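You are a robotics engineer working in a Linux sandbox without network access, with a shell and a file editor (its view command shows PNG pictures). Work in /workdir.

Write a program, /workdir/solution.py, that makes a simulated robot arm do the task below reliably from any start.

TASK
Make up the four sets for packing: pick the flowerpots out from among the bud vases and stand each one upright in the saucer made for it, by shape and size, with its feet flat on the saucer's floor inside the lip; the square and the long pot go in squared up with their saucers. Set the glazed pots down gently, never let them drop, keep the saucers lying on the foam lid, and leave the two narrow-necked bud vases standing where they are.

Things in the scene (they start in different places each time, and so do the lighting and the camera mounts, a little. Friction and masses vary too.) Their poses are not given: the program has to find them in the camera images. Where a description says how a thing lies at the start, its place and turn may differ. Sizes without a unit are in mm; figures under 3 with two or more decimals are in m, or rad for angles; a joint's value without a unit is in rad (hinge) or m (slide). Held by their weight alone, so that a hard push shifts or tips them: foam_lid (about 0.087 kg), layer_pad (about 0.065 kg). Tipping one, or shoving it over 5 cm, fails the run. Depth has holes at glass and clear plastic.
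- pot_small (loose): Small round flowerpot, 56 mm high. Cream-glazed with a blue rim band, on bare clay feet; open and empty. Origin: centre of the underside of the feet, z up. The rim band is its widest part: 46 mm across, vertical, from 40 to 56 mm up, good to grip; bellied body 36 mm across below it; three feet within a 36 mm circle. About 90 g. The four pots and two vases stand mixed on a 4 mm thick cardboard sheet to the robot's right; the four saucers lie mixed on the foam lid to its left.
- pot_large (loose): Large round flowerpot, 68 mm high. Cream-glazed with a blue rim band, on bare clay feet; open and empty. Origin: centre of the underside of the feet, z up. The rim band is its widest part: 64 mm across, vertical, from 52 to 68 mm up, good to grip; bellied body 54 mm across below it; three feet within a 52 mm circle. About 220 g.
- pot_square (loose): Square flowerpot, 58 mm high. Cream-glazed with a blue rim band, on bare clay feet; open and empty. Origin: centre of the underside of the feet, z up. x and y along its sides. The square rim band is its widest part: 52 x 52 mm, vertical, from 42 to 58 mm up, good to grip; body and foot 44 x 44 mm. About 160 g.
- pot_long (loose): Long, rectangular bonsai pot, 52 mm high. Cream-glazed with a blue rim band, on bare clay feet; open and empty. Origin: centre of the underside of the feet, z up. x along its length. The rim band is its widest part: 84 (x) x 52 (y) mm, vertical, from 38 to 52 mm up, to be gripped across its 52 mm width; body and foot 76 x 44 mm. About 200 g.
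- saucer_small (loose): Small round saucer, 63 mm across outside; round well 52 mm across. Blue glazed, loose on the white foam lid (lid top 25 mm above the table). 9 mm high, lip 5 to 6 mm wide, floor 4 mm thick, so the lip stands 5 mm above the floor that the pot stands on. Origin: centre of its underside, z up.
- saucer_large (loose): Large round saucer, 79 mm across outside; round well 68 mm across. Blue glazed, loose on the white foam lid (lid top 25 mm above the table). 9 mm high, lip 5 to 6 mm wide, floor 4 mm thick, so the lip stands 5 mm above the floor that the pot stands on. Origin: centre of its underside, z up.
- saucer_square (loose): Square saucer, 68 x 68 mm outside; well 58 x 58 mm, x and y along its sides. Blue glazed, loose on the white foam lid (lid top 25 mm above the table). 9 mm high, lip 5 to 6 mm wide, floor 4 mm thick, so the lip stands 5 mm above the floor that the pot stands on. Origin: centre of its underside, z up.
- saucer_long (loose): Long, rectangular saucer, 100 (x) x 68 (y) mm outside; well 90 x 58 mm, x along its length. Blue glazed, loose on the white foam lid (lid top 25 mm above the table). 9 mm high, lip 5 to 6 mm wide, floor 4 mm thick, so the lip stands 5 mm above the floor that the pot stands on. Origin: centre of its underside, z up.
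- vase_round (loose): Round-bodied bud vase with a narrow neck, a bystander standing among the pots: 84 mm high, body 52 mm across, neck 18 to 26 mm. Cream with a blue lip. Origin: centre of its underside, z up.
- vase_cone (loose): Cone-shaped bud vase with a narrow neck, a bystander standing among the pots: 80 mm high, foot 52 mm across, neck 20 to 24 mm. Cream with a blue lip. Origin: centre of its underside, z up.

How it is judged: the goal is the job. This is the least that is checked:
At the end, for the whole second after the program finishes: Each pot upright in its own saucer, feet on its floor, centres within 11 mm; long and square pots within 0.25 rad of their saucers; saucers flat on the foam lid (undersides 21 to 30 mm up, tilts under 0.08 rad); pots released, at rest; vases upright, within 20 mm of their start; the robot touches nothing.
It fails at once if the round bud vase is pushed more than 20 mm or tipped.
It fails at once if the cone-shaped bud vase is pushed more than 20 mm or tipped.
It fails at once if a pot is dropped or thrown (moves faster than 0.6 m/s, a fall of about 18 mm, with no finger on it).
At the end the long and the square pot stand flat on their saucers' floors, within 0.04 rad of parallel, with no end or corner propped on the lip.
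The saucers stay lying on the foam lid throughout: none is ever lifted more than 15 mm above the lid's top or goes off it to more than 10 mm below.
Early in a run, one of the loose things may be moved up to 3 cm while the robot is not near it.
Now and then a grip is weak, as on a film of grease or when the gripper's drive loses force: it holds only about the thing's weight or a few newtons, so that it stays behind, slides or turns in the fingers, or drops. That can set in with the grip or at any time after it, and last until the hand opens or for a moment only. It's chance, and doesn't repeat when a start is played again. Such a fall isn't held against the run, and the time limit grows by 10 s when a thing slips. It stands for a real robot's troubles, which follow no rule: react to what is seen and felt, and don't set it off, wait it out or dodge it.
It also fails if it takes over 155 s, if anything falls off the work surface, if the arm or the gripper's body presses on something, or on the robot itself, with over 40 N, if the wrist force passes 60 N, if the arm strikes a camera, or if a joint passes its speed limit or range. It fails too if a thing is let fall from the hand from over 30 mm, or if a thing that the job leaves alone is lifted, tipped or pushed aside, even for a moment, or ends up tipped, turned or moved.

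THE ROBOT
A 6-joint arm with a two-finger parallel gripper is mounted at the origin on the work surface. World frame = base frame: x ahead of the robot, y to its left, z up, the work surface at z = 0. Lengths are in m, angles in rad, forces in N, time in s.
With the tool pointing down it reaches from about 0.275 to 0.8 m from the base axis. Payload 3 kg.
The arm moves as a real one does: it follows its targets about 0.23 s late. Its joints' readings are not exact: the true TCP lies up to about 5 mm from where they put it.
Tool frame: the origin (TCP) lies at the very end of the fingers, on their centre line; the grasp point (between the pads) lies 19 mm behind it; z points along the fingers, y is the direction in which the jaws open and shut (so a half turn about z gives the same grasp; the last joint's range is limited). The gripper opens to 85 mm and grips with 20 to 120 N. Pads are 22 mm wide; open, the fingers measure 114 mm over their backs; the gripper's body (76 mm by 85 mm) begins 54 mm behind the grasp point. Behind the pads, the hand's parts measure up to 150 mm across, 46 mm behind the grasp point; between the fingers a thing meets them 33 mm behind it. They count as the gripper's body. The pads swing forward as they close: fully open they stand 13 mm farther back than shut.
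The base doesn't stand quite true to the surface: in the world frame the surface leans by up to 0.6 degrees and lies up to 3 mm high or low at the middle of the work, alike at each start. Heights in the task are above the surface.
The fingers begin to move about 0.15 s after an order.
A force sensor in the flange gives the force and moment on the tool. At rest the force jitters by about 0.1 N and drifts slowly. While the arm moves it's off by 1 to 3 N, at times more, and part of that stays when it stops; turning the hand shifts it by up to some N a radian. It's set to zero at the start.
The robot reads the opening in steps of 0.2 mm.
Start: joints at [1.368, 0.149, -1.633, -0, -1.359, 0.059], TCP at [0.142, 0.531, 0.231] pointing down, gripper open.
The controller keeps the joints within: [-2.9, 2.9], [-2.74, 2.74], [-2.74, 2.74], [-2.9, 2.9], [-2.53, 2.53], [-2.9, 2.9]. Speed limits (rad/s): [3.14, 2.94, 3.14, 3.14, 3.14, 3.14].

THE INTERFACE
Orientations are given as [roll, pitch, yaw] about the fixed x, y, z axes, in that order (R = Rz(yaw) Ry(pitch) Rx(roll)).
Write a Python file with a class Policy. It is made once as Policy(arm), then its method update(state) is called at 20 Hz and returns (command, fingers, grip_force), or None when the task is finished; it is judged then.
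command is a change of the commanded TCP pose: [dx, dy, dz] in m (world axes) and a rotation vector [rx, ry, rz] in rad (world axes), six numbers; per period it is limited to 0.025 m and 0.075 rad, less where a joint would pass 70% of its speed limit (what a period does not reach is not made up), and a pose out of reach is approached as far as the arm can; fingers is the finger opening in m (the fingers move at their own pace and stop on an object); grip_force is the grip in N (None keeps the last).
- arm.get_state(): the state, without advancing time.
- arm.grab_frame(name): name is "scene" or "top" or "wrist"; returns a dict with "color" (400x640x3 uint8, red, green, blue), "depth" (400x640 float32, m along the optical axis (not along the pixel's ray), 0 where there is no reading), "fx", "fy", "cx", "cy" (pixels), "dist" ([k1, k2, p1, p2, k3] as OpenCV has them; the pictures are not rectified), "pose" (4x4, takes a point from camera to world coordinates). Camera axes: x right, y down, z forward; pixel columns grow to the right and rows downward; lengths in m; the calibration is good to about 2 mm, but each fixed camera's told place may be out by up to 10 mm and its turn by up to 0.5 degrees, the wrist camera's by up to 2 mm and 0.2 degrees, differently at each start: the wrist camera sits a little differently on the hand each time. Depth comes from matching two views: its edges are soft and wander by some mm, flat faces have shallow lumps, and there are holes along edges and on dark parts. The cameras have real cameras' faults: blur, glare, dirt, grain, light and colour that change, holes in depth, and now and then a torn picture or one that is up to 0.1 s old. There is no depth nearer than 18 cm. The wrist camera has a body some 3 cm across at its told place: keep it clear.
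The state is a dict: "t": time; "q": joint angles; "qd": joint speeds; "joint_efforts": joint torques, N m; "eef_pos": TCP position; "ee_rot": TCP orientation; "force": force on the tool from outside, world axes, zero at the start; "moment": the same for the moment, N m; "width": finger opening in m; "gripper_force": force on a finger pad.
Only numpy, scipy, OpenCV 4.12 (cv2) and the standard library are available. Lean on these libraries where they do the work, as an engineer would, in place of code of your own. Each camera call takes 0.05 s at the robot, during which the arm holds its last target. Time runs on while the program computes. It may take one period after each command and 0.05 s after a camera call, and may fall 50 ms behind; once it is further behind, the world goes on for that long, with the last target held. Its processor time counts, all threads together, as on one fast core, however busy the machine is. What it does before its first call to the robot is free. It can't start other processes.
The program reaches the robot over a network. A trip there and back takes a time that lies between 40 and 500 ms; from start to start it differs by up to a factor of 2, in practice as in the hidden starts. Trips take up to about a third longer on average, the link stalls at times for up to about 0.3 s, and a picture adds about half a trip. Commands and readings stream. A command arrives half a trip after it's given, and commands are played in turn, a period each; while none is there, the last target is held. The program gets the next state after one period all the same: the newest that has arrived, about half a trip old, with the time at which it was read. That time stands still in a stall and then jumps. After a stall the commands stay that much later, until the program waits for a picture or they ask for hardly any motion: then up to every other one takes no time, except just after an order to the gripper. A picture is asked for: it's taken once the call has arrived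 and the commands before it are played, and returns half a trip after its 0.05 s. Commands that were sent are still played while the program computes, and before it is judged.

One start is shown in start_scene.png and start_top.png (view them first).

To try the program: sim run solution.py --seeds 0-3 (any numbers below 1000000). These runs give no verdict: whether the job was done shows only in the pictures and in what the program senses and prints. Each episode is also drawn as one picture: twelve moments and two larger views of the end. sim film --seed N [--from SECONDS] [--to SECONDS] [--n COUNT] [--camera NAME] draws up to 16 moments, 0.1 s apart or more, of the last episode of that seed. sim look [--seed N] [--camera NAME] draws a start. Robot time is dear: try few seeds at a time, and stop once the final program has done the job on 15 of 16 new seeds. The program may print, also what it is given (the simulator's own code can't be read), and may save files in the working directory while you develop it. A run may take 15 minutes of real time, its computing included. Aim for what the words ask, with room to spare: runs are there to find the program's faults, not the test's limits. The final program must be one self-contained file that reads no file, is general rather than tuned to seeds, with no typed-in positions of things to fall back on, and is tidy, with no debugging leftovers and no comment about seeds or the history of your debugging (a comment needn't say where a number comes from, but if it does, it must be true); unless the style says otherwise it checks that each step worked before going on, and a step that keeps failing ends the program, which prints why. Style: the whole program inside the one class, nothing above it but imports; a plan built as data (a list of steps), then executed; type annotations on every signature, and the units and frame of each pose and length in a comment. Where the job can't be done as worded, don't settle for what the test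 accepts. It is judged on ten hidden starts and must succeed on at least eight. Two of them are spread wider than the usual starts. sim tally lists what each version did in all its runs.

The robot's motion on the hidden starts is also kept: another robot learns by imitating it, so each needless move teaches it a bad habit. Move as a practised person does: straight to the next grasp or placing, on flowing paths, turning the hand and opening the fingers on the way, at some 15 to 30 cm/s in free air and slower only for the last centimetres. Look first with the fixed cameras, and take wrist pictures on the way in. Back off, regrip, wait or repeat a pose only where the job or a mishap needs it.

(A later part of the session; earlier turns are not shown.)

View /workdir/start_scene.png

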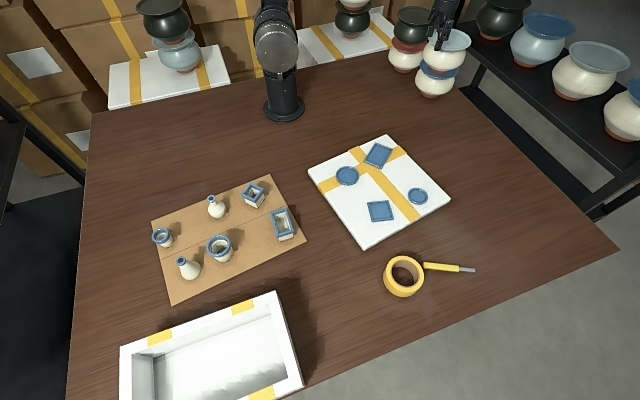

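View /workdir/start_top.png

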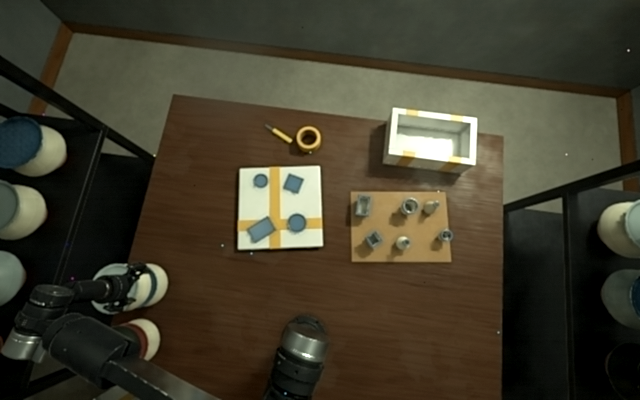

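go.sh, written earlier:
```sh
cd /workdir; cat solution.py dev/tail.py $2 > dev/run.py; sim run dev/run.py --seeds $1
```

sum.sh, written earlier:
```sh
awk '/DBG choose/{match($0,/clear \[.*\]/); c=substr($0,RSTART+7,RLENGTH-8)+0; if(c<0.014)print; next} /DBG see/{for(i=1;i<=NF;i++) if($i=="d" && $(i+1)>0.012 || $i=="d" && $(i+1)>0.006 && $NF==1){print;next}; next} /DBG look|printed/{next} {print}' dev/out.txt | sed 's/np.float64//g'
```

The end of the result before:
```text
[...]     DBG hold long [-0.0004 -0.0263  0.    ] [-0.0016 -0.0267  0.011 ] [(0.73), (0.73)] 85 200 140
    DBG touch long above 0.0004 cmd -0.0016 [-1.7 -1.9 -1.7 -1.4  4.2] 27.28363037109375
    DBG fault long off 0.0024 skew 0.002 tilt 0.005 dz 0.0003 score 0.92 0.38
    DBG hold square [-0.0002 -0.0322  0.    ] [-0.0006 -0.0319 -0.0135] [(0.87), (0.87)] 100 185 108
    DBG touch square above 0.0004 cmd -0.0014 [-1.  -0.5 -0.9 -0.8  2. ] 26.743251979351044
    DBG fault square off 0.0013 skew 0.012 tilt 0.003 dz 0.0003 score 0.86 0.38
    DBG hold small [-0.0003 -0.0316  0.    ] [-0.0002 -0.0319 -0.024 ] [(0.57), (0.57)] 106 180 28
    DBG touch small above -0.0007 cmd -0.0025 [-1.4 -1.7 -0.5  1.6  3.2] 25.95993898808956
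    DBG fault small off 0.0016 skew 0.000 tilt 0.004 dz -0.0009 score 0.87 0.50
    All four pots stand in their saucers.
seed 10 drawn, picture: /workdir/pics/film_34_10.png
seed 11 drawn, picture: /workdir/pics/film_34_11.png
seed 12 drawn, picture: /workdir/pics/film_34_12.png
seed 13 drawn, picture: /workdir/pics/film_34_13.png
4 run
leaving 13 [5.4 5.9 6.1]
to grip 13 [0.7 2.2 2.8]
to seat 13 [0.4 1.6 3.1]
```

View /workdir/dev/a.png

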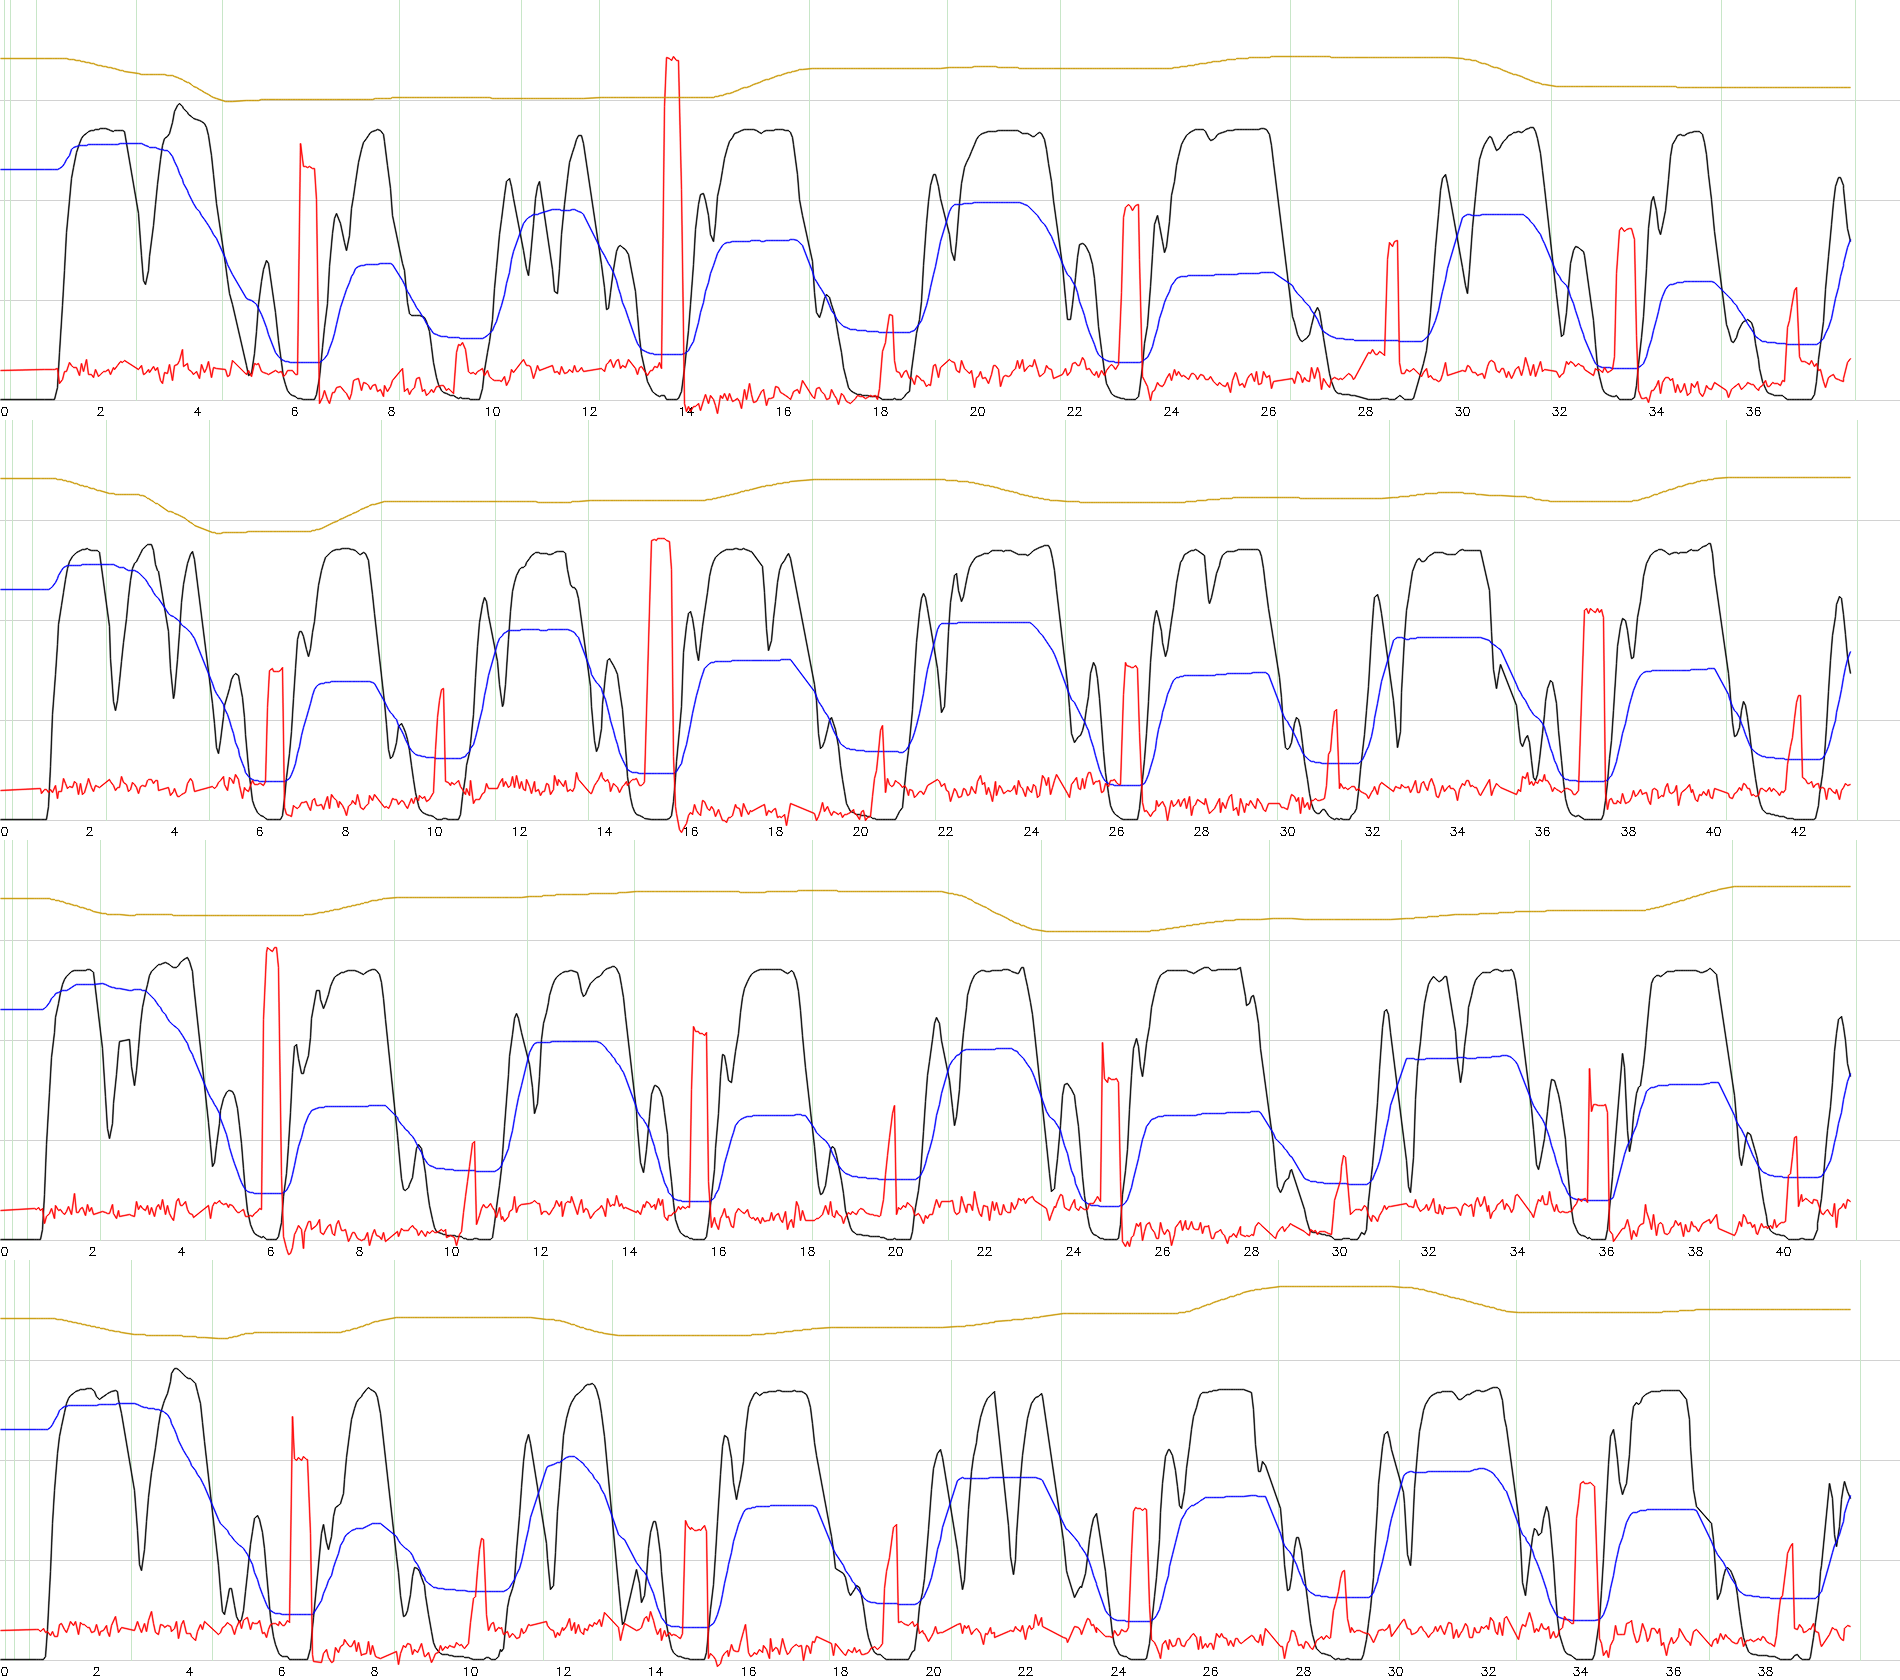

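```bash
cd /workdir && sed -i 's/> 0.7 \* shape.height/> self.LIP/; s/^    CELL = 0.0025 /    LIP = 0.0063\n    CELL = 0.0025 /' solution.py && cat > dev/t9.py <<'E'
from u import *
import sys;sys.path.insert(0,'.')
from solution import Policy
np.set_printoptions(precision=2,suppress=True,linewidth=200)
class A:
    def grab_frame(s,n): return s.f
D=[]
for p in sorted(glob.glob('dev/runs/*.pkl')):
    fr,log=load(p[9:-4]);w=[f for f in fr if f['name']=='wrist' and f['t0']>1]
    T=fr[-1]['things']
    if p[9:13] in('66de','d76c','cb5b'): continue
    D.append((w[0],[f for f in w if f['st']['gripper_force']>5],T))
for lip in(.0063,.006,.0057,.0054):
    Policy.LIP=lip;a=A();P=Policy(a);S=[];H=[];F=[];Y=[];YH=[]
    for f,held,T in D:
        a.f=f;P.rays={};c=P._cloud(P._grab('wrist'));s=[]
        for n in P.SETS:
            k='saucer_'+n;t=P._fit(c,P.Thing(P.SHAPES[k],T[k][0],.025),.03,.1);s.append(t.score if t else 0)
            if t and t.shape.symmetry and t.score>.45: Y.append(P._skew(t,P.Thing(t.shape,0,0,T[k][1])))
            for m in P.SETS:
                if m!=n and (n,m)!=('square','long'):
                    t=P._fit(c,P.Thing(P.SHAPES[k],T['saucer_'+m][0],.025),.03,.1);F.append(t.score if t else 0)
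        S.append(sorted(s))
        for a.f in held:
            k=min([k for k in T if 'sau' in k],key=lambda k:np.linalg.norm(T[k][0]-a.f['cmd'][:2]));t=P._fit(P._cloud(P._grab('wrist')),P.Thing(P.SHAPES[k],T[k][0],.025),.055,.1);H.append(t.score)
            if t.shape.symmetry: YH.append(P._skew(t,P.Thing(t.shape,0,0,T[k][1])))
    S=np.array(S);print(lip,'2nd',np.sort(S[:,1]),'\n   worst',np.sort(S[:,0]),'false max %.2f'%max(F),'held min',np.sort(H)[:3],'yaw sd %.4f %.4f'%(np.std(Y),np.std(YH)))
E
OMP_NUM_THREADS=1 python3 dev/t9.py
```

```text
0.0063 2nd [0.64 0.64 0.66 0.67 0.7  0.72 0.72 0.73 0.73 0.77 0.77 0.78 0.78] 
   worst [0.33 0.44 0.48 0.56 0.56 0.61 0.68 0.69 0.69 0.7  0.72 0.75 0.75] false max 0.49 held min [0.24 0.28 0.36] yaw sd 0.0047 0.0096
0.006 2nd [0.64 0.66 0.67 0.69 0.72 0.72 0.73 0.74 0.76 0.78 0.79 0.79 0.81] 
   worst [0.35 0.46 0.48 0.55 0.57 0.67 0.69 0.7  0.71 0.72 0.74 0.77 0.78] false max 0.50 held min [0.23 0.27 0.35] yaw sd 0.0049 0.0094
0.0057 2nd [0.66 0.66 0.66 0.67 0.73 0.74 0.75 0.75 0.78 0.78 0.79 0.8  0.82] 
   worst [0.36 0.47 0.49 0.52 0.58 0.68 0.7  0.7  0.71 0.73 0.76 0.76 0.78] false max 0.51 held min [0.24 0.26 0.34] yaw sd 0.0061 0.0104
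0.0054 2nd [0.64 0.65 0.65 0.66 0.7  0.73 0.75 0.77 0.77 0.77 0.81 0.81 0.82] 
   worst [0.37 0.46 0.48 0.49 0.58 0.67 0.68 0.69 0.72 0.73 0.74 0.74 0.76] false max 0.48 held min [0.25 0.26 0.33] yaw sd 0.0073 0.0120
```

```bash
cd /workdir && python3 - <<'E'
s=open('solution.py').read()
def rep(a,b,n=1):
    global s
    assert s.count(a)>=1,a
    s=s.replace(a,b)
def cut(a,b,new):
    global s
    i=s.index(a);j=s.index(b,i) if b else len(s)
    s=s[:i]+new+s[j:]
rep("    LIP = 0.0063\n","");rep("> self.LIP","> 0.006")
cut("    def _make_templates","    # ------------------------------------------------------------------ the fixed",'''    def _kernel(self, shape: Shape, offsets: np.ndarray, yaw: float) -> np.ndarray:
        """Weights for grid cells at `offsets` (m) from a thing: rim counts for it on its rim, against it beside."""
        off = abs(self._outline_distance(shape, offsets, yaw) + shape.wall / 2) - shape.wall / 2
        rim, beside = off < 0, (off > 0.003) & (off < 0.009)
        return (0.7 * rim / rim.sum() - 0.3 * beside / beside.sum()).astype(np.float32)

    def _make_templates(self, shape: Shape) -> dict[float, np.ndarray]:
        """A shape's kernels by yaw (rad)."""
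        size = int((np.hypot(shape.half_x, shape.half_y * bool(shape.symmetry)) + 0.012) / self.CELL)
        grid = np.moveaxis(np.mgrid[-size:size + 1, -size:size + 1], 0, -1) * self.CELL
        return {yaw: self._kernel(shape, grid, yaw) for yaw in np.arange(0, shape.symmetry or 0.01, np.pi / 24)}

    def _evidence(self, cloud: np.ndarray, on_rim: np.ndarray) -> tuple[np.ndarray, np.ndarray]:
        """A grid's places (xy, m, world frame) and its picture: 1 for rim, -1 for anything else, 0 for unseen."""
        corner = cloud[:, :2].min(axis=0) - 0.06
        cells = np.round((cloud[:, :2] - corner) / self.CELL).astype(int)
        evidence = np.zeros(cells.max(axis=0) + round(0.06 / self.CELL), np.float32)
        evidence[tuple(cells.T)] = -1
        evidence[tuple(cells[on_rim].T)] = 1
        return corner + np.indices(evidence.shape).reshape(2, -1).T * self.CELL, evidence

    def _match(self, shape: Shape, evidence: np.ndarray) -> tuple[np.ndarray, np.ndarray]:
        """For each place of a grid, the yaw (rad) at which the shape fits best there, and its score."""
        scores = np.array([cv2.filter2D(evidence, -1, kernel, borderType=cv2.BORDER_CONSTANT).ravel()
                           for kernel in self.templates[shape].values()])
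        return np.array(list(self.templates[shape]))[scores.argmax(axis=0)], scores.max(axis=0)

''')
s=s.replace("min(axis=0) - 0.06\n        cells","min(axis=0) - 0.03\n        cells").replace("round(0.06 / self.CELL)","round(0.03 / self.CELL)")
rep("""        places, yaws, scores = zip(*[self._match(shape, cloud, abs(cloud[:, 2] - shape.height + 0.008) < 0.02)
                                     for shape in shapes.values()])
        places, best = places[0], np.max(scores, axis=0)
""","""        grids = [self._evidence(cloud, abs(cloud[:, 2] - shape.height + 0.008) < 0.02) for shape in shapes.values()]
        yaws, scores = zip(*[self._match(shape, evidence) for shape, (_, evidence) in zip(shapes.values(), grids)])
        places, best = grids[0][0], np.max(scores, axis=0)
""")
rep("""        places, yaws, scores = self._match(shape, cloud, on_rim)
""","""        places, evidence = self._evidence(cloud, on_rim)
        yaws, scores = self._match(shape, evidence)
""")
rep("xy, yaw, score = places[best], yaws[best], float(scores[best])","xy, yaw = places[best], yaws[best]")
rep("if score < min_score or len(rim) < 40","if scores[best] < 0.7 * min_score or len(rim) < 40")
rep("""        return self.Thing(shape, xy, top @""","""        score = float(self._kernel(shape, places - xy, yaw) @ evidence.ravel())
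        if score < min_score:
            return None
        return self.Thing(shape, xy, top @""")
open('solution.py','w').write(s)
s=open('dev/t9.py').read().replace("(.0063,.006,.0057,.0054)","(0,)").replace("H.append(t.score)","H.append(t.score);t.score<.33 and (print(k,t.score),cv2.imwrite('dev/h%d.png'%sum(h<.33 for h in H),np.vstack([a.f['color'][...,::-1],zimg(a.f,0,.1)])))")
open('dev/t9.py','w').write(s)
E
OMP_NUM_THREADS=1 python3 dev/t9.py; python3 -c "
import cv2,glob,numpy as np;cv2.imwrite('dev/a.png',np.hstack([cv2.imread(p) for p in sorted(glob.glob('dev/h?.png'))[:3]]))"
```

View /workdir/dev/a.png

```text
saucer_long 0.25829678773880005
saucer_long 0.2920178771018982
0 2nd [0.68 0.71 0.72 0.75 0.76 0.78 0.79 0.8  0.82 0.83 0.83 0.84 0.84] 
   worst [0.35 0.52 0.54 0.59 0.6  0.71 0.73 0.73 0.74 0.76 0.81 0.82 0.82] false max 0.52 held min [0.26 0.29 0.35] yaw sd 0.0049 0.0094
```

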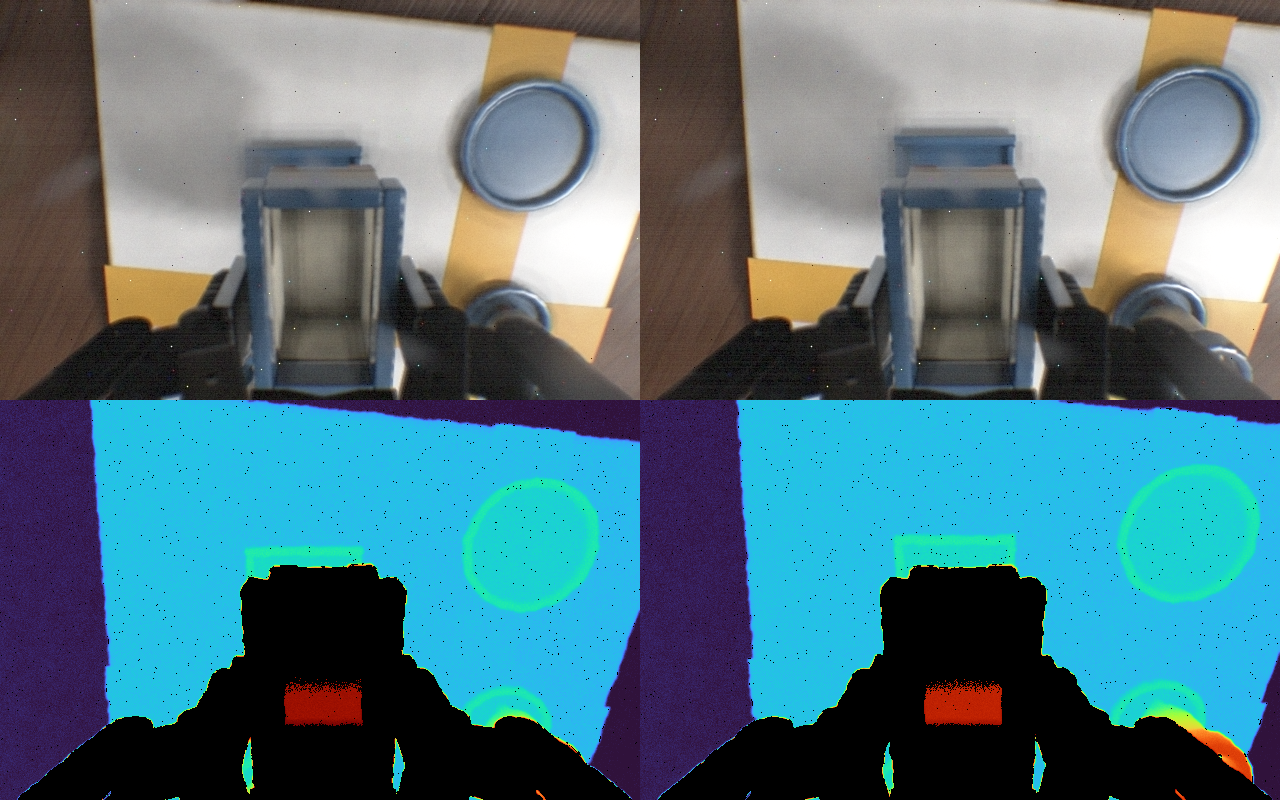

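```bash
cd /workdir && python3 - <<'E'
s=open('solution.py').read()
def rep(a,b,n=1):
    global s
    assert s.count(a)>=1,a
    s=s.replace(a,b)
def cut(a,b,new):
    global s
    i=s.index(a);j=s.index(b,i) if b else len(s)
    s=s[:i]+new+s[j:]
cut("    def _confirm","    def _refresh",'''    def _confirm(self, key: str, min_score: float) -> dict[str, Any]:
        """Takes wrist pictures until one agrees with the thing's last sighting, and returns that one.

        A sighting that scores under `min_score` may bear out the last one, but not overrule it.
        """
        for _ in range(3):
            frame = self._grab("wrist")
            old = self.things[key]
            new = self._fit(self._cloud(frame), old, 0.055, min_score / 2.5)
            if new is not None and (new.score > min_score or self._agree(old, new)) and self._merge(key, new):
                return frame
        raise self.Failure(f"{key} is not where it was")

''')
cut("    def _merge","    def _confirm",'''    def _agree(self, old: Thing, new: Thing) -> bool:
        """Whether a new sighting from the wrist bears out the last one, within what the cameras can tell."""
        distance = np.linalg.norm(new.xy - old.xy)
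        if not old.yaw_weight:
            return distance < 0.022 and new.score > 0.7
        return distance < 0.006 and abs(self._skew(old, new)) < 3.5 * np.sqrt(1 / old.yaw_weight + 1 / new.yaw_weight)

    def _merge(self, key: str, new: Thing) -> bool:
        """Takes in a new sighting; True if it agrees with the last one, in which case their yaws are averaged."""
        old, self.things[key] = self.things[key], new
        print("DBG see", key, (new.xy * 1000).round(1), "%.3f z %.4f sc %.2f d %.4f sk %.3f w %d" % (new.yaw, new.base, new.score, np.linalg.norm(new.xy - old.xy), self._skew(old, new), old.yaw_weight > 0))
        if not self._agree(old, new):
            return False
        new.yaw_weight += old.yaw_weight
        new.yaw += self._skew(old, new) * old.yaw_weight / new.yaw_weight
        return True

''')
rep('self._confirm("saucer_" + name, 0.25)','self._confirm("saucer_" + name, 0.42)')
rep('self._confirm(key, 0.45)','self._confirm(key, 0.55)')
rep("0.02, 0.25) if covered","0.02, 0.27) if covered")
rep('''        """A step did not work."""
''','''        """A step did not work."""

    class Blocked(Failure):
        """A step cannot be done until something else is out of the way."""
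''')
cut("                if not step.name or self.held:","        print(\"All four",'''                others = [s for s in self.plan if s.name != step.name]
                if not step.name or self.held:
                    self.plan.insert(0, step)
                elif isinstance(failure, self.Blocked):
                    self.plan = others + [self.Step("find", step.name)]
                else:
                    self.plan = [self.Step("find", step.name)] + others
''')
rep("""        yield from self._fly(goal, self.pose[2], gate=pot.base""","""        room = self._clearance(goal[None], pot.shape, self._obstacles(key))[0]
        if room < -0.006:
            raise self.Blocked("there is no room for the fingers")
        self.opening -= 2 * np.clip(0.005 - room, 0, 0.0035)
        yield from self._fly(goal, self.pose[2], gate=pot.base""")
cut("        if pot.pitch:\n            leans","        return poses\n\n    def _in_hand",'''        if not pot.pitch:
            leans, depths = [0.0], [0.014, 0.007]  # depths in m, from the grip point to the ends of the pads
        elif self._too_wide(pot.shape):
            leans, depths = [pot.pitch - 1.35], [0.0]
        else:
            leans, depths = np.unique(np.minimum(pot.pitch, [0.45, 0.6, 0.8])), [0.009]
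        setback = 0.013 * (2 * pot.shape.half_y / self.FULL_OPENING) ** 2  # m: of the open pads behind the TCP
        poses = np.array([[0, 0, depth + setback, yaw, lean * np.cos(yaw - pot.yaw)] for depth in depths
                          for yaw in self._yaws(pot, np.pi if pot.pitch else pot.shape.symmetry) for lean in leans])
        poses[:, :3] = self._grip_point(pot) - self._hand_frame(poses).apply(poses[:, :3])
''')
rep('''        """How bad each pose at the pot `key` is: for lack of room, and for the turn from the pose `start`."""''','''        """How bad each pose at the pot `key` is: for lack of room, a shallow grip, and the turn from pose `start`."""''')
rep("""        if abs(poses[:, 4]).max() > 0.3:
            costs""","""        costs += 150 * (poses[:, 2] - poses[:, 2].min())
        if abs(poses[:, 4]).max() > 0.3:
            costs""")
rep("""        yield from self._arrive(0.006)
""","""        yield from self._arrive(0.006)
        self.pose[2] += 0.002  # the pads swing forward as they close, and would press the pot down
""")
rep("np.array([*self.lid, 0.25, yaw, 0.0])","np.array([*self.lid, 0.235, yaw, 0.0])")
rep("[0, 0, 0.04, 0, 0]","[0, 0, 0.02, 0, 0]")
rep("scores[0] > 0.48 and scores[1] > 0.62","scores[0] > 0.53 and scores[1] > 0.62")
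open('solution.py','w').write(s)
E
cat > dev/moved.py <<'E'

_Logged = Policy
class Policy(_Logged):
    """dev only: spoils what the program believes by 3 cm (and a turn), as if things had been moved after it looked"""
    def __init__(s, arm):
        super().__init__(arm); s._m=set(); s._r=np.random.default_rng(int(_time.time()*1e6)%2**31)
    def _spoil(s,k,a):
        t=s.things[k]; t.xy=t.xy+.03*np.array([np.cos(a),np.sin(a)]); t.yaw+=s._r.uniform(-.3,.3); print('MOVE',k,round(a,1))
    def _pick(s,n):
        if n not in s._m: s._spoil('pot_'+n,s._r.uniform(0,6.3))
        yield from super()._pick(n)
    def _place(s,n):
        if n not in s._m:
            s._m.add(n); s._spoil('saucer_'+n, s._choose(s._placings(s._seat(n)),'pot_'+n)[3]+s._r.uniform(-1.5,1.5))
        yield from super()._place(n)
E
sh dev/go.sh 13-14 dev/moved.py > dev/out.txt; sh dev/sum.sh
```

```text
seed 13: ran (33.93 s, 0.57 s of it while the program computed)
  peaks (forces smoothed over 0.04 s; joint_speed as a share of its limit): {'wrist_N': 17.22, 'joint_speed': 0.19}
    ID bb3db213
    DBG saucers [0.88, 0.75, 0.88, 0.72]
    MOVE pot_large 3.1
    DBG see pot_large [513.7 -74.1] 0.000 z 0.0061 sc 0.90 d 0.0366 sk 0.000 w 0
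    MOVE saucer_large 0.7
    11.0 s: place large failed: saucer_large is not where it was
    DBG hold large [-0.0005 -0.0407  0.    ] [-0.0011 -0.0415  0.0076] [(3.05), (3.05)] 95 200 227
    DBG touch large above -0.0004 cmd -0.0020 [-1.1 -1.1 -1.3 -1.6  1.7] 28.251612388703506
    DBG choose pot_long [ 0.613 -0.124  0.039  0.36   0.   ] clear [0.0117]
    DBG fault large off 0.0013 skew 0.000 tilt 0.006 dz -0.0012 score 0.89 0.43
    MOVE pot_long 1.3
    DBG see pot_long [ 614.3 -125.8] 0.359 z 0.0064 sc 0.85 d 0.0313 sk 0.071 w 1
    DBG choose pot_long [ 0.614 -0.126  0.039  0.363  0.   ] clear [0.0113]
    MOVE saucer_long 1.8
    23.5 s: place long failed: saucer_long is not where it was
    26.5 s: place long failed: saucer_long is not where it was
    29.4 s: place long failed: saucer_long is not where it was
    32.3 s: place long failed: saucer_long is not where it was
    Giving up: place long failed 4 times.
seed 14: ran (43.78 s, 0.72 s of it while the program computed)
  peaks (forces smoothed over 0.04 s; joint_speed as a share of its limit): {'wrist_N': 20.73, 'joint_speed': 0.26}
    ID f22ec6aa
    DBG saucers [0.84, 0.85, 0.87, 0.76]
    MOVE pot_large 5.0
    DBG see pot_large [ 536.9 -150.8] 0.000 z 0.0064 sc 0.87 d 0.0232 sk 0.000 w 0
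    DBG see pot_long [ 446.3 -100.4] 1.423 z 0.0054 sc 0.56 d 0.0122 sk 0.017 w 0
    MOVE saucer_large 0.2
    DBG see saucer_large [544.5 361.9] 0.000 z 0.0247 sc 0.45 d 0.0299 sk 0.000 w 1
    DBG hold large [-0.0004 -0.0406  0.    ] [-0.0001 -0.0414  0.0036] [(2.29), (2.29)] 94 192 230
    DBG touch large above -0.0005 cmd -0.0020 [-1.9 -1.9 -1.8  0.5  2. ] 28.09743018820882
    DBG fault large off 0.0020 skew 0.000 tilt 0.009 dz -0.0010 score 0.87 0.46
    MOVE pot_square 1.5
    DBG see pot_square [ 652.3 -243.6] 0.421 z 0.0071 sc 0.86 d 0.0313 sk -0.038 w 1
    MOVE saucer_square 1.4
    DBG see saucer_square [574.2 218.8] 1.458 z 0.0253 sc 0.48 d 0.0318 sk 0.155 w 1
    DBG hold square [-0.0004 -0.0331  0.    ] [-0.002  -0.0328  0.0019] [(0.95), (0.95)] 101 185 115
    DBG touch square above 0.0004 cmd -0.0014 [-2.2 -2.2 -2.  -1.7  2. ] 26.974493265151978
    DBG fault square off 0.0012 skew 0.005 tilt 0.006 dz 0.0002 score 0.88 0.48
    MOVE pot_long 3.5
    DBG see pot_long [446.1 -97.2] 1.430 z 0.0061 sc 0.93 d 0.0312 sk 0.175 w 1
    MOVE saucer_long 1.7
    27.8 s: place long failed: it slipped out of the fingers
    DBG fault long off 0.4398 skew 0.107 tilt 0.024 dz -0.0235 score 0.89 0.84
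    36.5 s: place long failed: saucer_long is not where it was
    39.4 s: place long failed: saucer_long is not where it was
    42.2 s: place long failed: saucer_long is not where it was
    Giving up: place long failed 4 times.
seed 13 drawn, picture: /workdir/pics/film_36_13.png
seed 14 drawn, picture: /workdir/pics/film_36_14.png
2 run
```

```bash
cd /workdir && python3 - <<'E'
s=open('solution.py').read()
def rep(a,b,n=1):
    global s
    assert s.count(a)>=1,a
    s=s.replace(a,b)
def cut(a,b,new):
    global s
    i=s.index(a);j=s.index(b,i) if b else len(s)
    s=s[:i]+new+s[j:]
cut("        view = self.pose + [-0.05","    def _fault",'''        view = self.pose - 0.08 * np.array([np.cos(self.pose[3]), np.sin(self.pose[3]), 0, 0, 0])
        view[2] = 0.2
        yield from self._fly(view, cruise=view[2])
        saucer = self._fit(self._cloud(self._grab("wrist")), self.things[key], 0.07, 0.5)
        if saucer is not None:
            self._merge(key, saucer)

''')
open('solution.py','w').write(s)
E
sh dev/go.sh 13-15 dev/moved.py > dev/out.txt; sh dev/sum.sh | grep -v -E "hold|touch|see pot|MOVE pot"; sed -i 's/DELAY=.*/DELAY=(0.9,2.6)/' dev/drop.py; sh dev/go.sh 16-18 dev/drop.py > dev/out.txt; sh dev/sum.sh
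```

```text
seed 13: ran (51.62 s, 0.54 s of it while the program computed)
  peaks (forces smoothed over 0.04 s; joint_speed as a share of its limit): {'wrist_N': 23.43, 'joint_speed': 0.26}
    ID 0bd9d858
    DBG saucers [0.84, 0.78, 0.89, 0.72]
    MOVE saucer_large 0.8
    DBG see saucer_large [507.7 200. ] 0.000 z 0.0256 sc 0.84 d 0.0320 sk 0.000 w 1
    10.6 s: place large failed: saucer_large is not where it was
    DBG choose pot_long [ 0.613 -0.125  0.039  0.363  0.   ] clear [0.0113]
    DBG fault large off 0.0008 skew 0.000 tilt 0.015 dz -0.0008 score 0.86 0.45
    DBG choose pot_long [ 0.614 -0.127  0.038  0.363  0.   ] clear [0.0091]
    MOVE saucer_long 1.3
    DBG see saucer_long [448.8 313.6] 0.923 z 0.0251 sc 0.57 d 0.0274 sk 0.258 w 1
    23.3 s: place long failed: saucer_long is not where it was
    DBG fault long off 0.0008 skew 0.005 tilt 0.003 dz 0.0002 score 0.92 0.42
    MOVE saucer_square -0.0
    DBG see saucer_square [645.9 299.3] 0.932 z 0.0251 sc 0.84 d 0.0313 sk 0.013 w 1
    35.6 s: place square failed: saucer_square is not where it was
    DBG fault square off 0.0002 skew 0.007 tilt 0.010 dz 0.0003 score 0.87 0.44
    MOVE saucer_small -0.1
    DBG see saucer_small [601.4 103.5] 0.000 z 0.0260 sc 0.47 d 0.0318 sk 0.000 w 1
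    DBG fault small off 0.0014 skew 0.000 tilt 0.009 dz -0.0008 score 0.86 0.58
    All four pots stand in their saucers.
seed 14: ran (47.03 s, 0.77 s of it while the program computed)
  peaks (forces smoothed over 0.04 s; joint_speed as a share of its limit): {'wrist_N': 19.78, 'joint_speed': 0.22}
    ID 1166a9eb
    DBG saucers [0.84, 0.9, 0.83, 0.75]
    MOVE saucer_large 2.1
    DBG see saucer_large [543.9 363.6] 0.000 z 0.0246 sc 0.62 d 0.0312 sk 0.000 w 1
    DBG fault large off 0.0008 skew 0.000 tilt 0.009 dz -0.0010 score 0.89 0.47
    MOVE saucer_square 2.8
    DBG see saucer_square [574.9 218.7] 1.449 z 0.0254 sc 0.63 d 0.0299 sk -0.116 w 1
    DBG fault square off 0.0024 skew 0.011 tilt 0.006 dz 0.0003 score 0.89 0.47
    MOVE saucer_long 1.6
    DBG see saucer_long [405.9 312.4] 1.350 z 0.0249 sc 0.53 d 0.0267 sk -0.048 w 1
    31.7 s: place long failed: saucer_long is not where it was
    DBG fault long off 0.0023 skew 0.002 tilt 0.003 dz 0.0002 score 0.92 0.42
    MOVE saucer_small 1.2
    DBG see saucer_small [393.7 166.3] 0.000 z 0.0253 sc 0.62 d 0.0318 sk 0.000 w 1
    DBG fault small off 0.0018 skew 0.000 tilt 0.002 dz -0.0011 score 0.84 0.56
    All four pots stand in their saucers.
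seed 15: ran (48.43 s, 0.44 s of it while the program computed)
  peaks (forces smoothed over 0.04 s; joint_speed as a share of its limit): {'wrist_N': 28.6, 'joint_speed': 0.26}
    ID e07a1f8d
    DBG saucers [0.78, 0.86, 0.77, 0.85]
    MOVE saucer_large 0.8
    DBG see saucer_large [506.8 409.8] 0.000 z 0.0257 sc 0.42 d 0.0303 sk 0.000 w 1
    DBG fault large off 0.0017 skew 0.000 tilt 0.003 dz -0.0010 score 0.89 0.46
    MOVE saucer_long 1.4
    20.7 s: place long failed: saucer_long is not where it was
    DBG see saucer_long [577.5 219.7] 1.535 z 0.0267 sc 0.51 d 0.0342 sk -0.253 w 1
    23.3 s: place long failed: saucer_long is not where it was
    DBG fault long off 0.0023 skew 0.006 tilt 0.005 dz 0.0002 score 0.92 0.50
    MOVE saucer_small 0.0
    DBG see saucer_small [480.1 288.4] 0.000 z 0.0262 sc 0.90 d 0.0301 sk 0.000 w 1
    DBG fault small off 0.0012 skew 0.000 tilt 0.012 dz -0.0010 score 0.88 0.49
    MOVE saucer_square 1.5
    DBG see saucer_square [415.1 214. ] 0.832 z 0.0264 sc 0.43 d 0.0287 sk 0.174 w 1
    DBG fault square off 0.0022 skew 0.008 tilt 0.003 dz 0.0001 score 0.88 0.49
    All four pots stand in their saucers.
seed 13 drawn, picture: /workdir/pics/film_39_13.png
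seed 14 drawn, picture: /workdir/pics/film_39_14.png
seed 15 drawn, picture: /workdir/pics/film_39_15.png
3 run
seed 16: ran (104.89 s, 2.36 s of it while the program computed)
  peaks (forces smoothed over 0.04 s; joint_speed as a share of its limit): {'wrist_N': 25.32, 'joint_speed': 0.43}
    ID 907f0b60
    DBG saucers [0.84, 0.76, 0.74, 0.85]
    DROP small 7.6 [ 0.521 -0.155  0.115]
    7.9 s: place small failed: it slipped out of the fingers
    DBG stray [ 0.532  0.043  0.025  1.748  1.576 -0.391] 0.9 other 2.31 air 0.13
    DBG stray [ 0.533  0.044  0.025  1.772  1.566 16.072] 0.89 other 2.82 air 0.14
    DBG fault small off 0.2884 skew 0.000 tilt 0.000 dz -0.0059 score 0.00 0.85
    DBG standup [0.539 0.016] 0.024 -4.51 1.57 [ 0.531  0.054  0.016 -1.369 -0.8  ] [33.  14.3 13.1 15.  14.6 15.2] [0.006 0.005 0.004 0.006 0.005 0.003]
    DBG touch small above -0.0024 cmd -0.0041 [2.  2.4 3.1 4.  5.2] 25.884100645780563
    DBG hold small [-0.0003 -0.0322  0.    ] [ 0.0005 -0.0342 -0.0625] [(1.87), (1.95)] 104 179 48
    DBG touch small above -0.0008 cmd -0.0026 [-0.8 -1.1  1.1  2.2  3.4] 26.00328639149666
    DBG fault small off 0.0005 skew 0.000 tilt 0.014 dz -0.0009 score 0.88 0.54
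    DROP square 37.1833 [ 0.324 -0.344  0.136]
    37.4 s: place square failed: it slipped out of the fingers
    DBG stray [ 0.332 -0.272  0.033  4.546  1.457  0.005] 0.4 other 1.46 air 0.05
    DBG stray [ 0.333 -0.273  0.033  4.524  1.469  0.01 ] 0.38 other 1.39 air 0.04
    DBG fault square off 0.4902 skew 0.115 tilt 0.000 dz 0.0001 score 0.00 0.66
    DBG standup [ 0.338 -0.244] 0.03 -1.76 1.47 [ 0.331 -0.283  0.026 -1.758  0.8  ] [10.7  9.4  8.5 17.9 17.7 23.7] [0.009 0.009 0.007 0.009 0.009 0.007]
    DBG touch square above -0.0039 cmd -0.0061 [-3.  -2.9 -2.6 -1.4  2.5] 28.37047465145588
    DBG hold square [ 0.     -0.0331 -0.    ] [ 0.0012 -0.0326 -0.0168] [(0.71), (0.71)] 98 182 117
    DBG touch square above 0.0000 cmd -0.0017 [-1.2 -1.6 -1.   0.7  2.7] 27.003224194049835
    DBG fault square off 0.0014 skew 0.001 tilt 0.008 dz 0.0003 score 0.88 0.51
    DROP long 66.0417 [ 0.431 -0.07   0.151]
    66.3 s: place long failed: it slipped out of the fingers
    DBG fault long off 0.2928 skew 0.303 tilt 0.005 dz -0.0280 score 0.88 0.84
    DBG hold long [-0.0004 -0.0271  0.    ] [-0.0005 -0.0274  0.    ] [(1.01), (1.01)] 84 200 162
    DBG touch long above 0.0003 cmd -0.0016 [-2.1 -1.9 -1.8  0.4  4.2] 27.20667153596878
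    DBG fault long off 0.0016 skew 0.001 tilt 0.004 dz 0.0003 score 0.91 0.48
    DROP large 80.525 [ 0.497 -0.144  0.164]
    80.8 s: place large failed: it slipped out of the fingers
    DBG stray [0.496 0.032 0.033 1.339 1.577 0.115] 1.18 other 2.19 air 0.19
    DBG stray [0.497 0.033 0.033 1.345 1.575 0.599] 1.05 other 2.18 air 0.18
    DBG fault large off 0.1990 skew 0.000 tilt 0.000 dz 0.0029 score 0.00 0.62
    DBG standup [ 0.49 -0.  ] 0.034 1.34 1.58 [ 0.501  0.049  0.02  -1.797 -0.6  ] [19.9 10.6 21.4 11.8 17.4 17.9] [ 0.011  0.009 -0.004  0.004 -0.004 -0.004]
    DBG touch large above 0.0003 cmd -0.0017 [0.9 1.1 1.  2.5 4.5] 28.522584289312363
    DBG hold large [ 0.0002 -0.0408 -0.    ] [ 0.0005 -0.0417 -0.0037] [(2.87), (2.87)] 93 192 246
    DBG touch large above -0.0005 cmd -0.0022 [-2.  -2.6 -0.9  1.   3.4] 28.57762947678566
    DBG fault large off 0.0009 skew 0.000 tilt 0.006 dz -0.0009 score 0.87 0.47
    All four pots stand in their saucers.
seed 17: ran (42.83 s, 1.59 s of it while the program computed)
  peaks (forces smoothed over 0.04 s; joint_speed as a share of its limit): {'wrist_N': 10.83, 'joint_speed': 0.61}
    ID 01581e15
    DBG saucers [0.62, 0.69, 0.9, 0.9]
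    DROP long 8.8917 [ 0.467 -0.058  0.122]
    9.2 s: place long failed: it slipped out of the fingers
    DBG stray [ 0.505 -0.054  0.03   5.083  1.384  1.546] 0.56 other 1.52 air 0.08
    DBG stray [ 0.505 -0.055  0.03   5.079  1.384  1.548] 0.63 other 1.43 air 0.09
    DBG fault long off 0.1492 skew 0.764 tilt 0.000 dz -0.0056 score 0.00 0.62
    DBG standup [ 0.496 -0.031] 0.025 -1.21 1.38 [ 0.502 -0.047  0.016 -1.209  0.034] [20.8 94.6] [0.004 0.004]
    DBG choose pot_long [ 0.422 -0.12   0.024 -1.907 -1.15 ] clear [0.0053]
    DBG choose pot_long [ 0.422 -0.12   0.024 -1.907 -1.15 ] clear [0.0053]
    DBG touch long above -0.0012 cmd -0.0031 [1.4 2.1 2.3 3.3 4.3] 30.53901853163552
    24.3 s: pick long failed: pot_long is not where it was
    29.9 s: find long failed: it cannot be found at rest
    33.6 s: find long failed: it cannot be found at rest
    37.4 s: find long failed: it cannot be found at rest
    41.3 s: find long failed: it cannot be found at rest
    Giving up: find long failed 4 times.
seed 18: ran (97.3 s, 1.74 s of it while the program computed)
  peaks (forces smoothed over 0.04 s; joint_speed as a share of its limit): {'wrist_N': 26.31, 'joint_speed': 0.47}
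    ID ca872433
    DBG saucers [0.66, 0.88, 0.83, 0.91]
    DROP small 8.9833 [0.486 0.182 0.127]
    9.3 s: place small failed: it slipped out of the fingers
    DBG stray [  0.496   0.344   0.048   1.592   1.567 -20.329] 0.82 other 2.53 air 0.12
    DBG stray [  0.496   0.345   0.048   1.588   1.575 -20.68 ] 0.82 other 2.87 air 0.13
    DBG fault small off 0.1151 skew 0.000 tilt 0.000 dz 0.0181 score 0.00 0.96
    DBG standup [0.497 0.317] 0.048 -4.7 1.57 [0.496 0.358 0.037 1.588 0.6  ] [37.7 19.  18.2 16.6 12.7 13. ] [0.004 0.005 0.003 0.004 0.005 0.003]
    DBG touch small above -0.0026 cmd -0.0041 [0.9 0.9 1.8 3.3 4.8] 25.841572880744934
    DBG hold small [-0.0001 -0.0322  0.    ] [ 0.0013 -0.032  -0.0424] [(1.24), (1.24)] 104 179 45
    DBG touch small above -0.0012 cmd -0.0031 [-0.4 -0.9  0.4  1.6  2.6] 26.722206473350525
    DBG fault small off 0.0002 skew 0.000 tilt 0.006 dz -0.0008 score 0.87 0.57
    DROP large 40.225 [0.504 0.02  0.157]
    40.5 s: place large failed: it slipped out of the fingers
    DBG fault large off 0.3554 skew 0.000 tilt 0.002 dz -0.0284 score 0.86 0.85
    DBG hold large [-0.0006 -0.0403  0.    ] [-0.0005 -0.041  -0.0119] [(1.06), (1.06)] 95 193 239
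    DBG touch large above -0.0006 cmd -0.0023 [-2.1 -1.8 -1.6 -0.1  2. ] 28.188635744154453
    DBG fault large off 0.0012 skew 0.000 tilt 0.012 dz -0.0010 score 0.87 0.45
    DROP square 55.8333 [ 0.301 -0.328  0.149]
    56.2 s: place square failed: it slipped out of the fingers
    DBG stray [ 0.242 -0.213  0.028  3.407  1.477  0.009] 0.48 other 1.23 air 0.05
    DBG stray [ 0.245 -0.213  0.029  3.355  1.478  0.015] 0.54 other 1.04 air 0.06
    DBG fault square off 0.5726 skew 0.387 tilt 0.000 dz -0.0032 score 0.00 0.85
    DBG standup [ 0.273 -0.207] 0.026 -2.93 1.48 [ 0.234 -0.216  0.021  0.215 -0.8  ] [28.2 30.2 26.  29.5 27.  21.8] [0.008 0.008 0.007 0.008 0.008 0.007]
    DBG touch square above -0.0041 cmd -0.0058 [-0.7 -1.3 -1.   0.6  3.1] 29.355417788028717
    DBG hold square [-0.0003 -0.0332  0.    ] [-0.0018 -0.0328 -0.0039] [(1.0), (1.0)] 101 185 116
    DBG touch square above 0.0002 cmd -0.0016 [-1.  -0.8 -1.  -0.   4.3] 26.984584629535675
    DBG fault square off 0.0016 skew 0.000 tilt 0.003 dz 0.0002 score 0.88 0.44
    DROP long 85.35 [ 0.416 -0.369  0.147]
    85.8 s: place long failed: it slipped out of the fingers
    DBG fault long off 0.5345 skew 1.044 tilt 0.008 dz -0.0220 score 0.92 0.90
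    DBG choose pot_long [ 0.452 -0.23   0.04   1.806  0.   ] clear [0.0068]
    DBG choose pot_long [ 0.452 -0.23   0.04   1.801  0.   ] clear [0.0079]
    DBG hold long [-0.0001 -0.034   0.    ] [-0.0004 -0.0336  0.0098] [(1.08), (1.08)] 82 194 368
    DBG touch long above 0.0005 cmd -0.0014 [-1.5 -2.  -2.  -0.5  1.4] 27.11370974779129
    DBG fault long off 0.0023 skew 0.002 tilt 0.008 dz 0.0005 score 0.91 0.49
    All four pots stand in their saucers.
seed 16 drawn, picture: /workdir/pics/film_42_16.png
seed 17 drawn, picture: /workdir/pics/film_42_17.png
seed 18 drawn, picture: /workdir/pics/film_42_18.png
3 run
```

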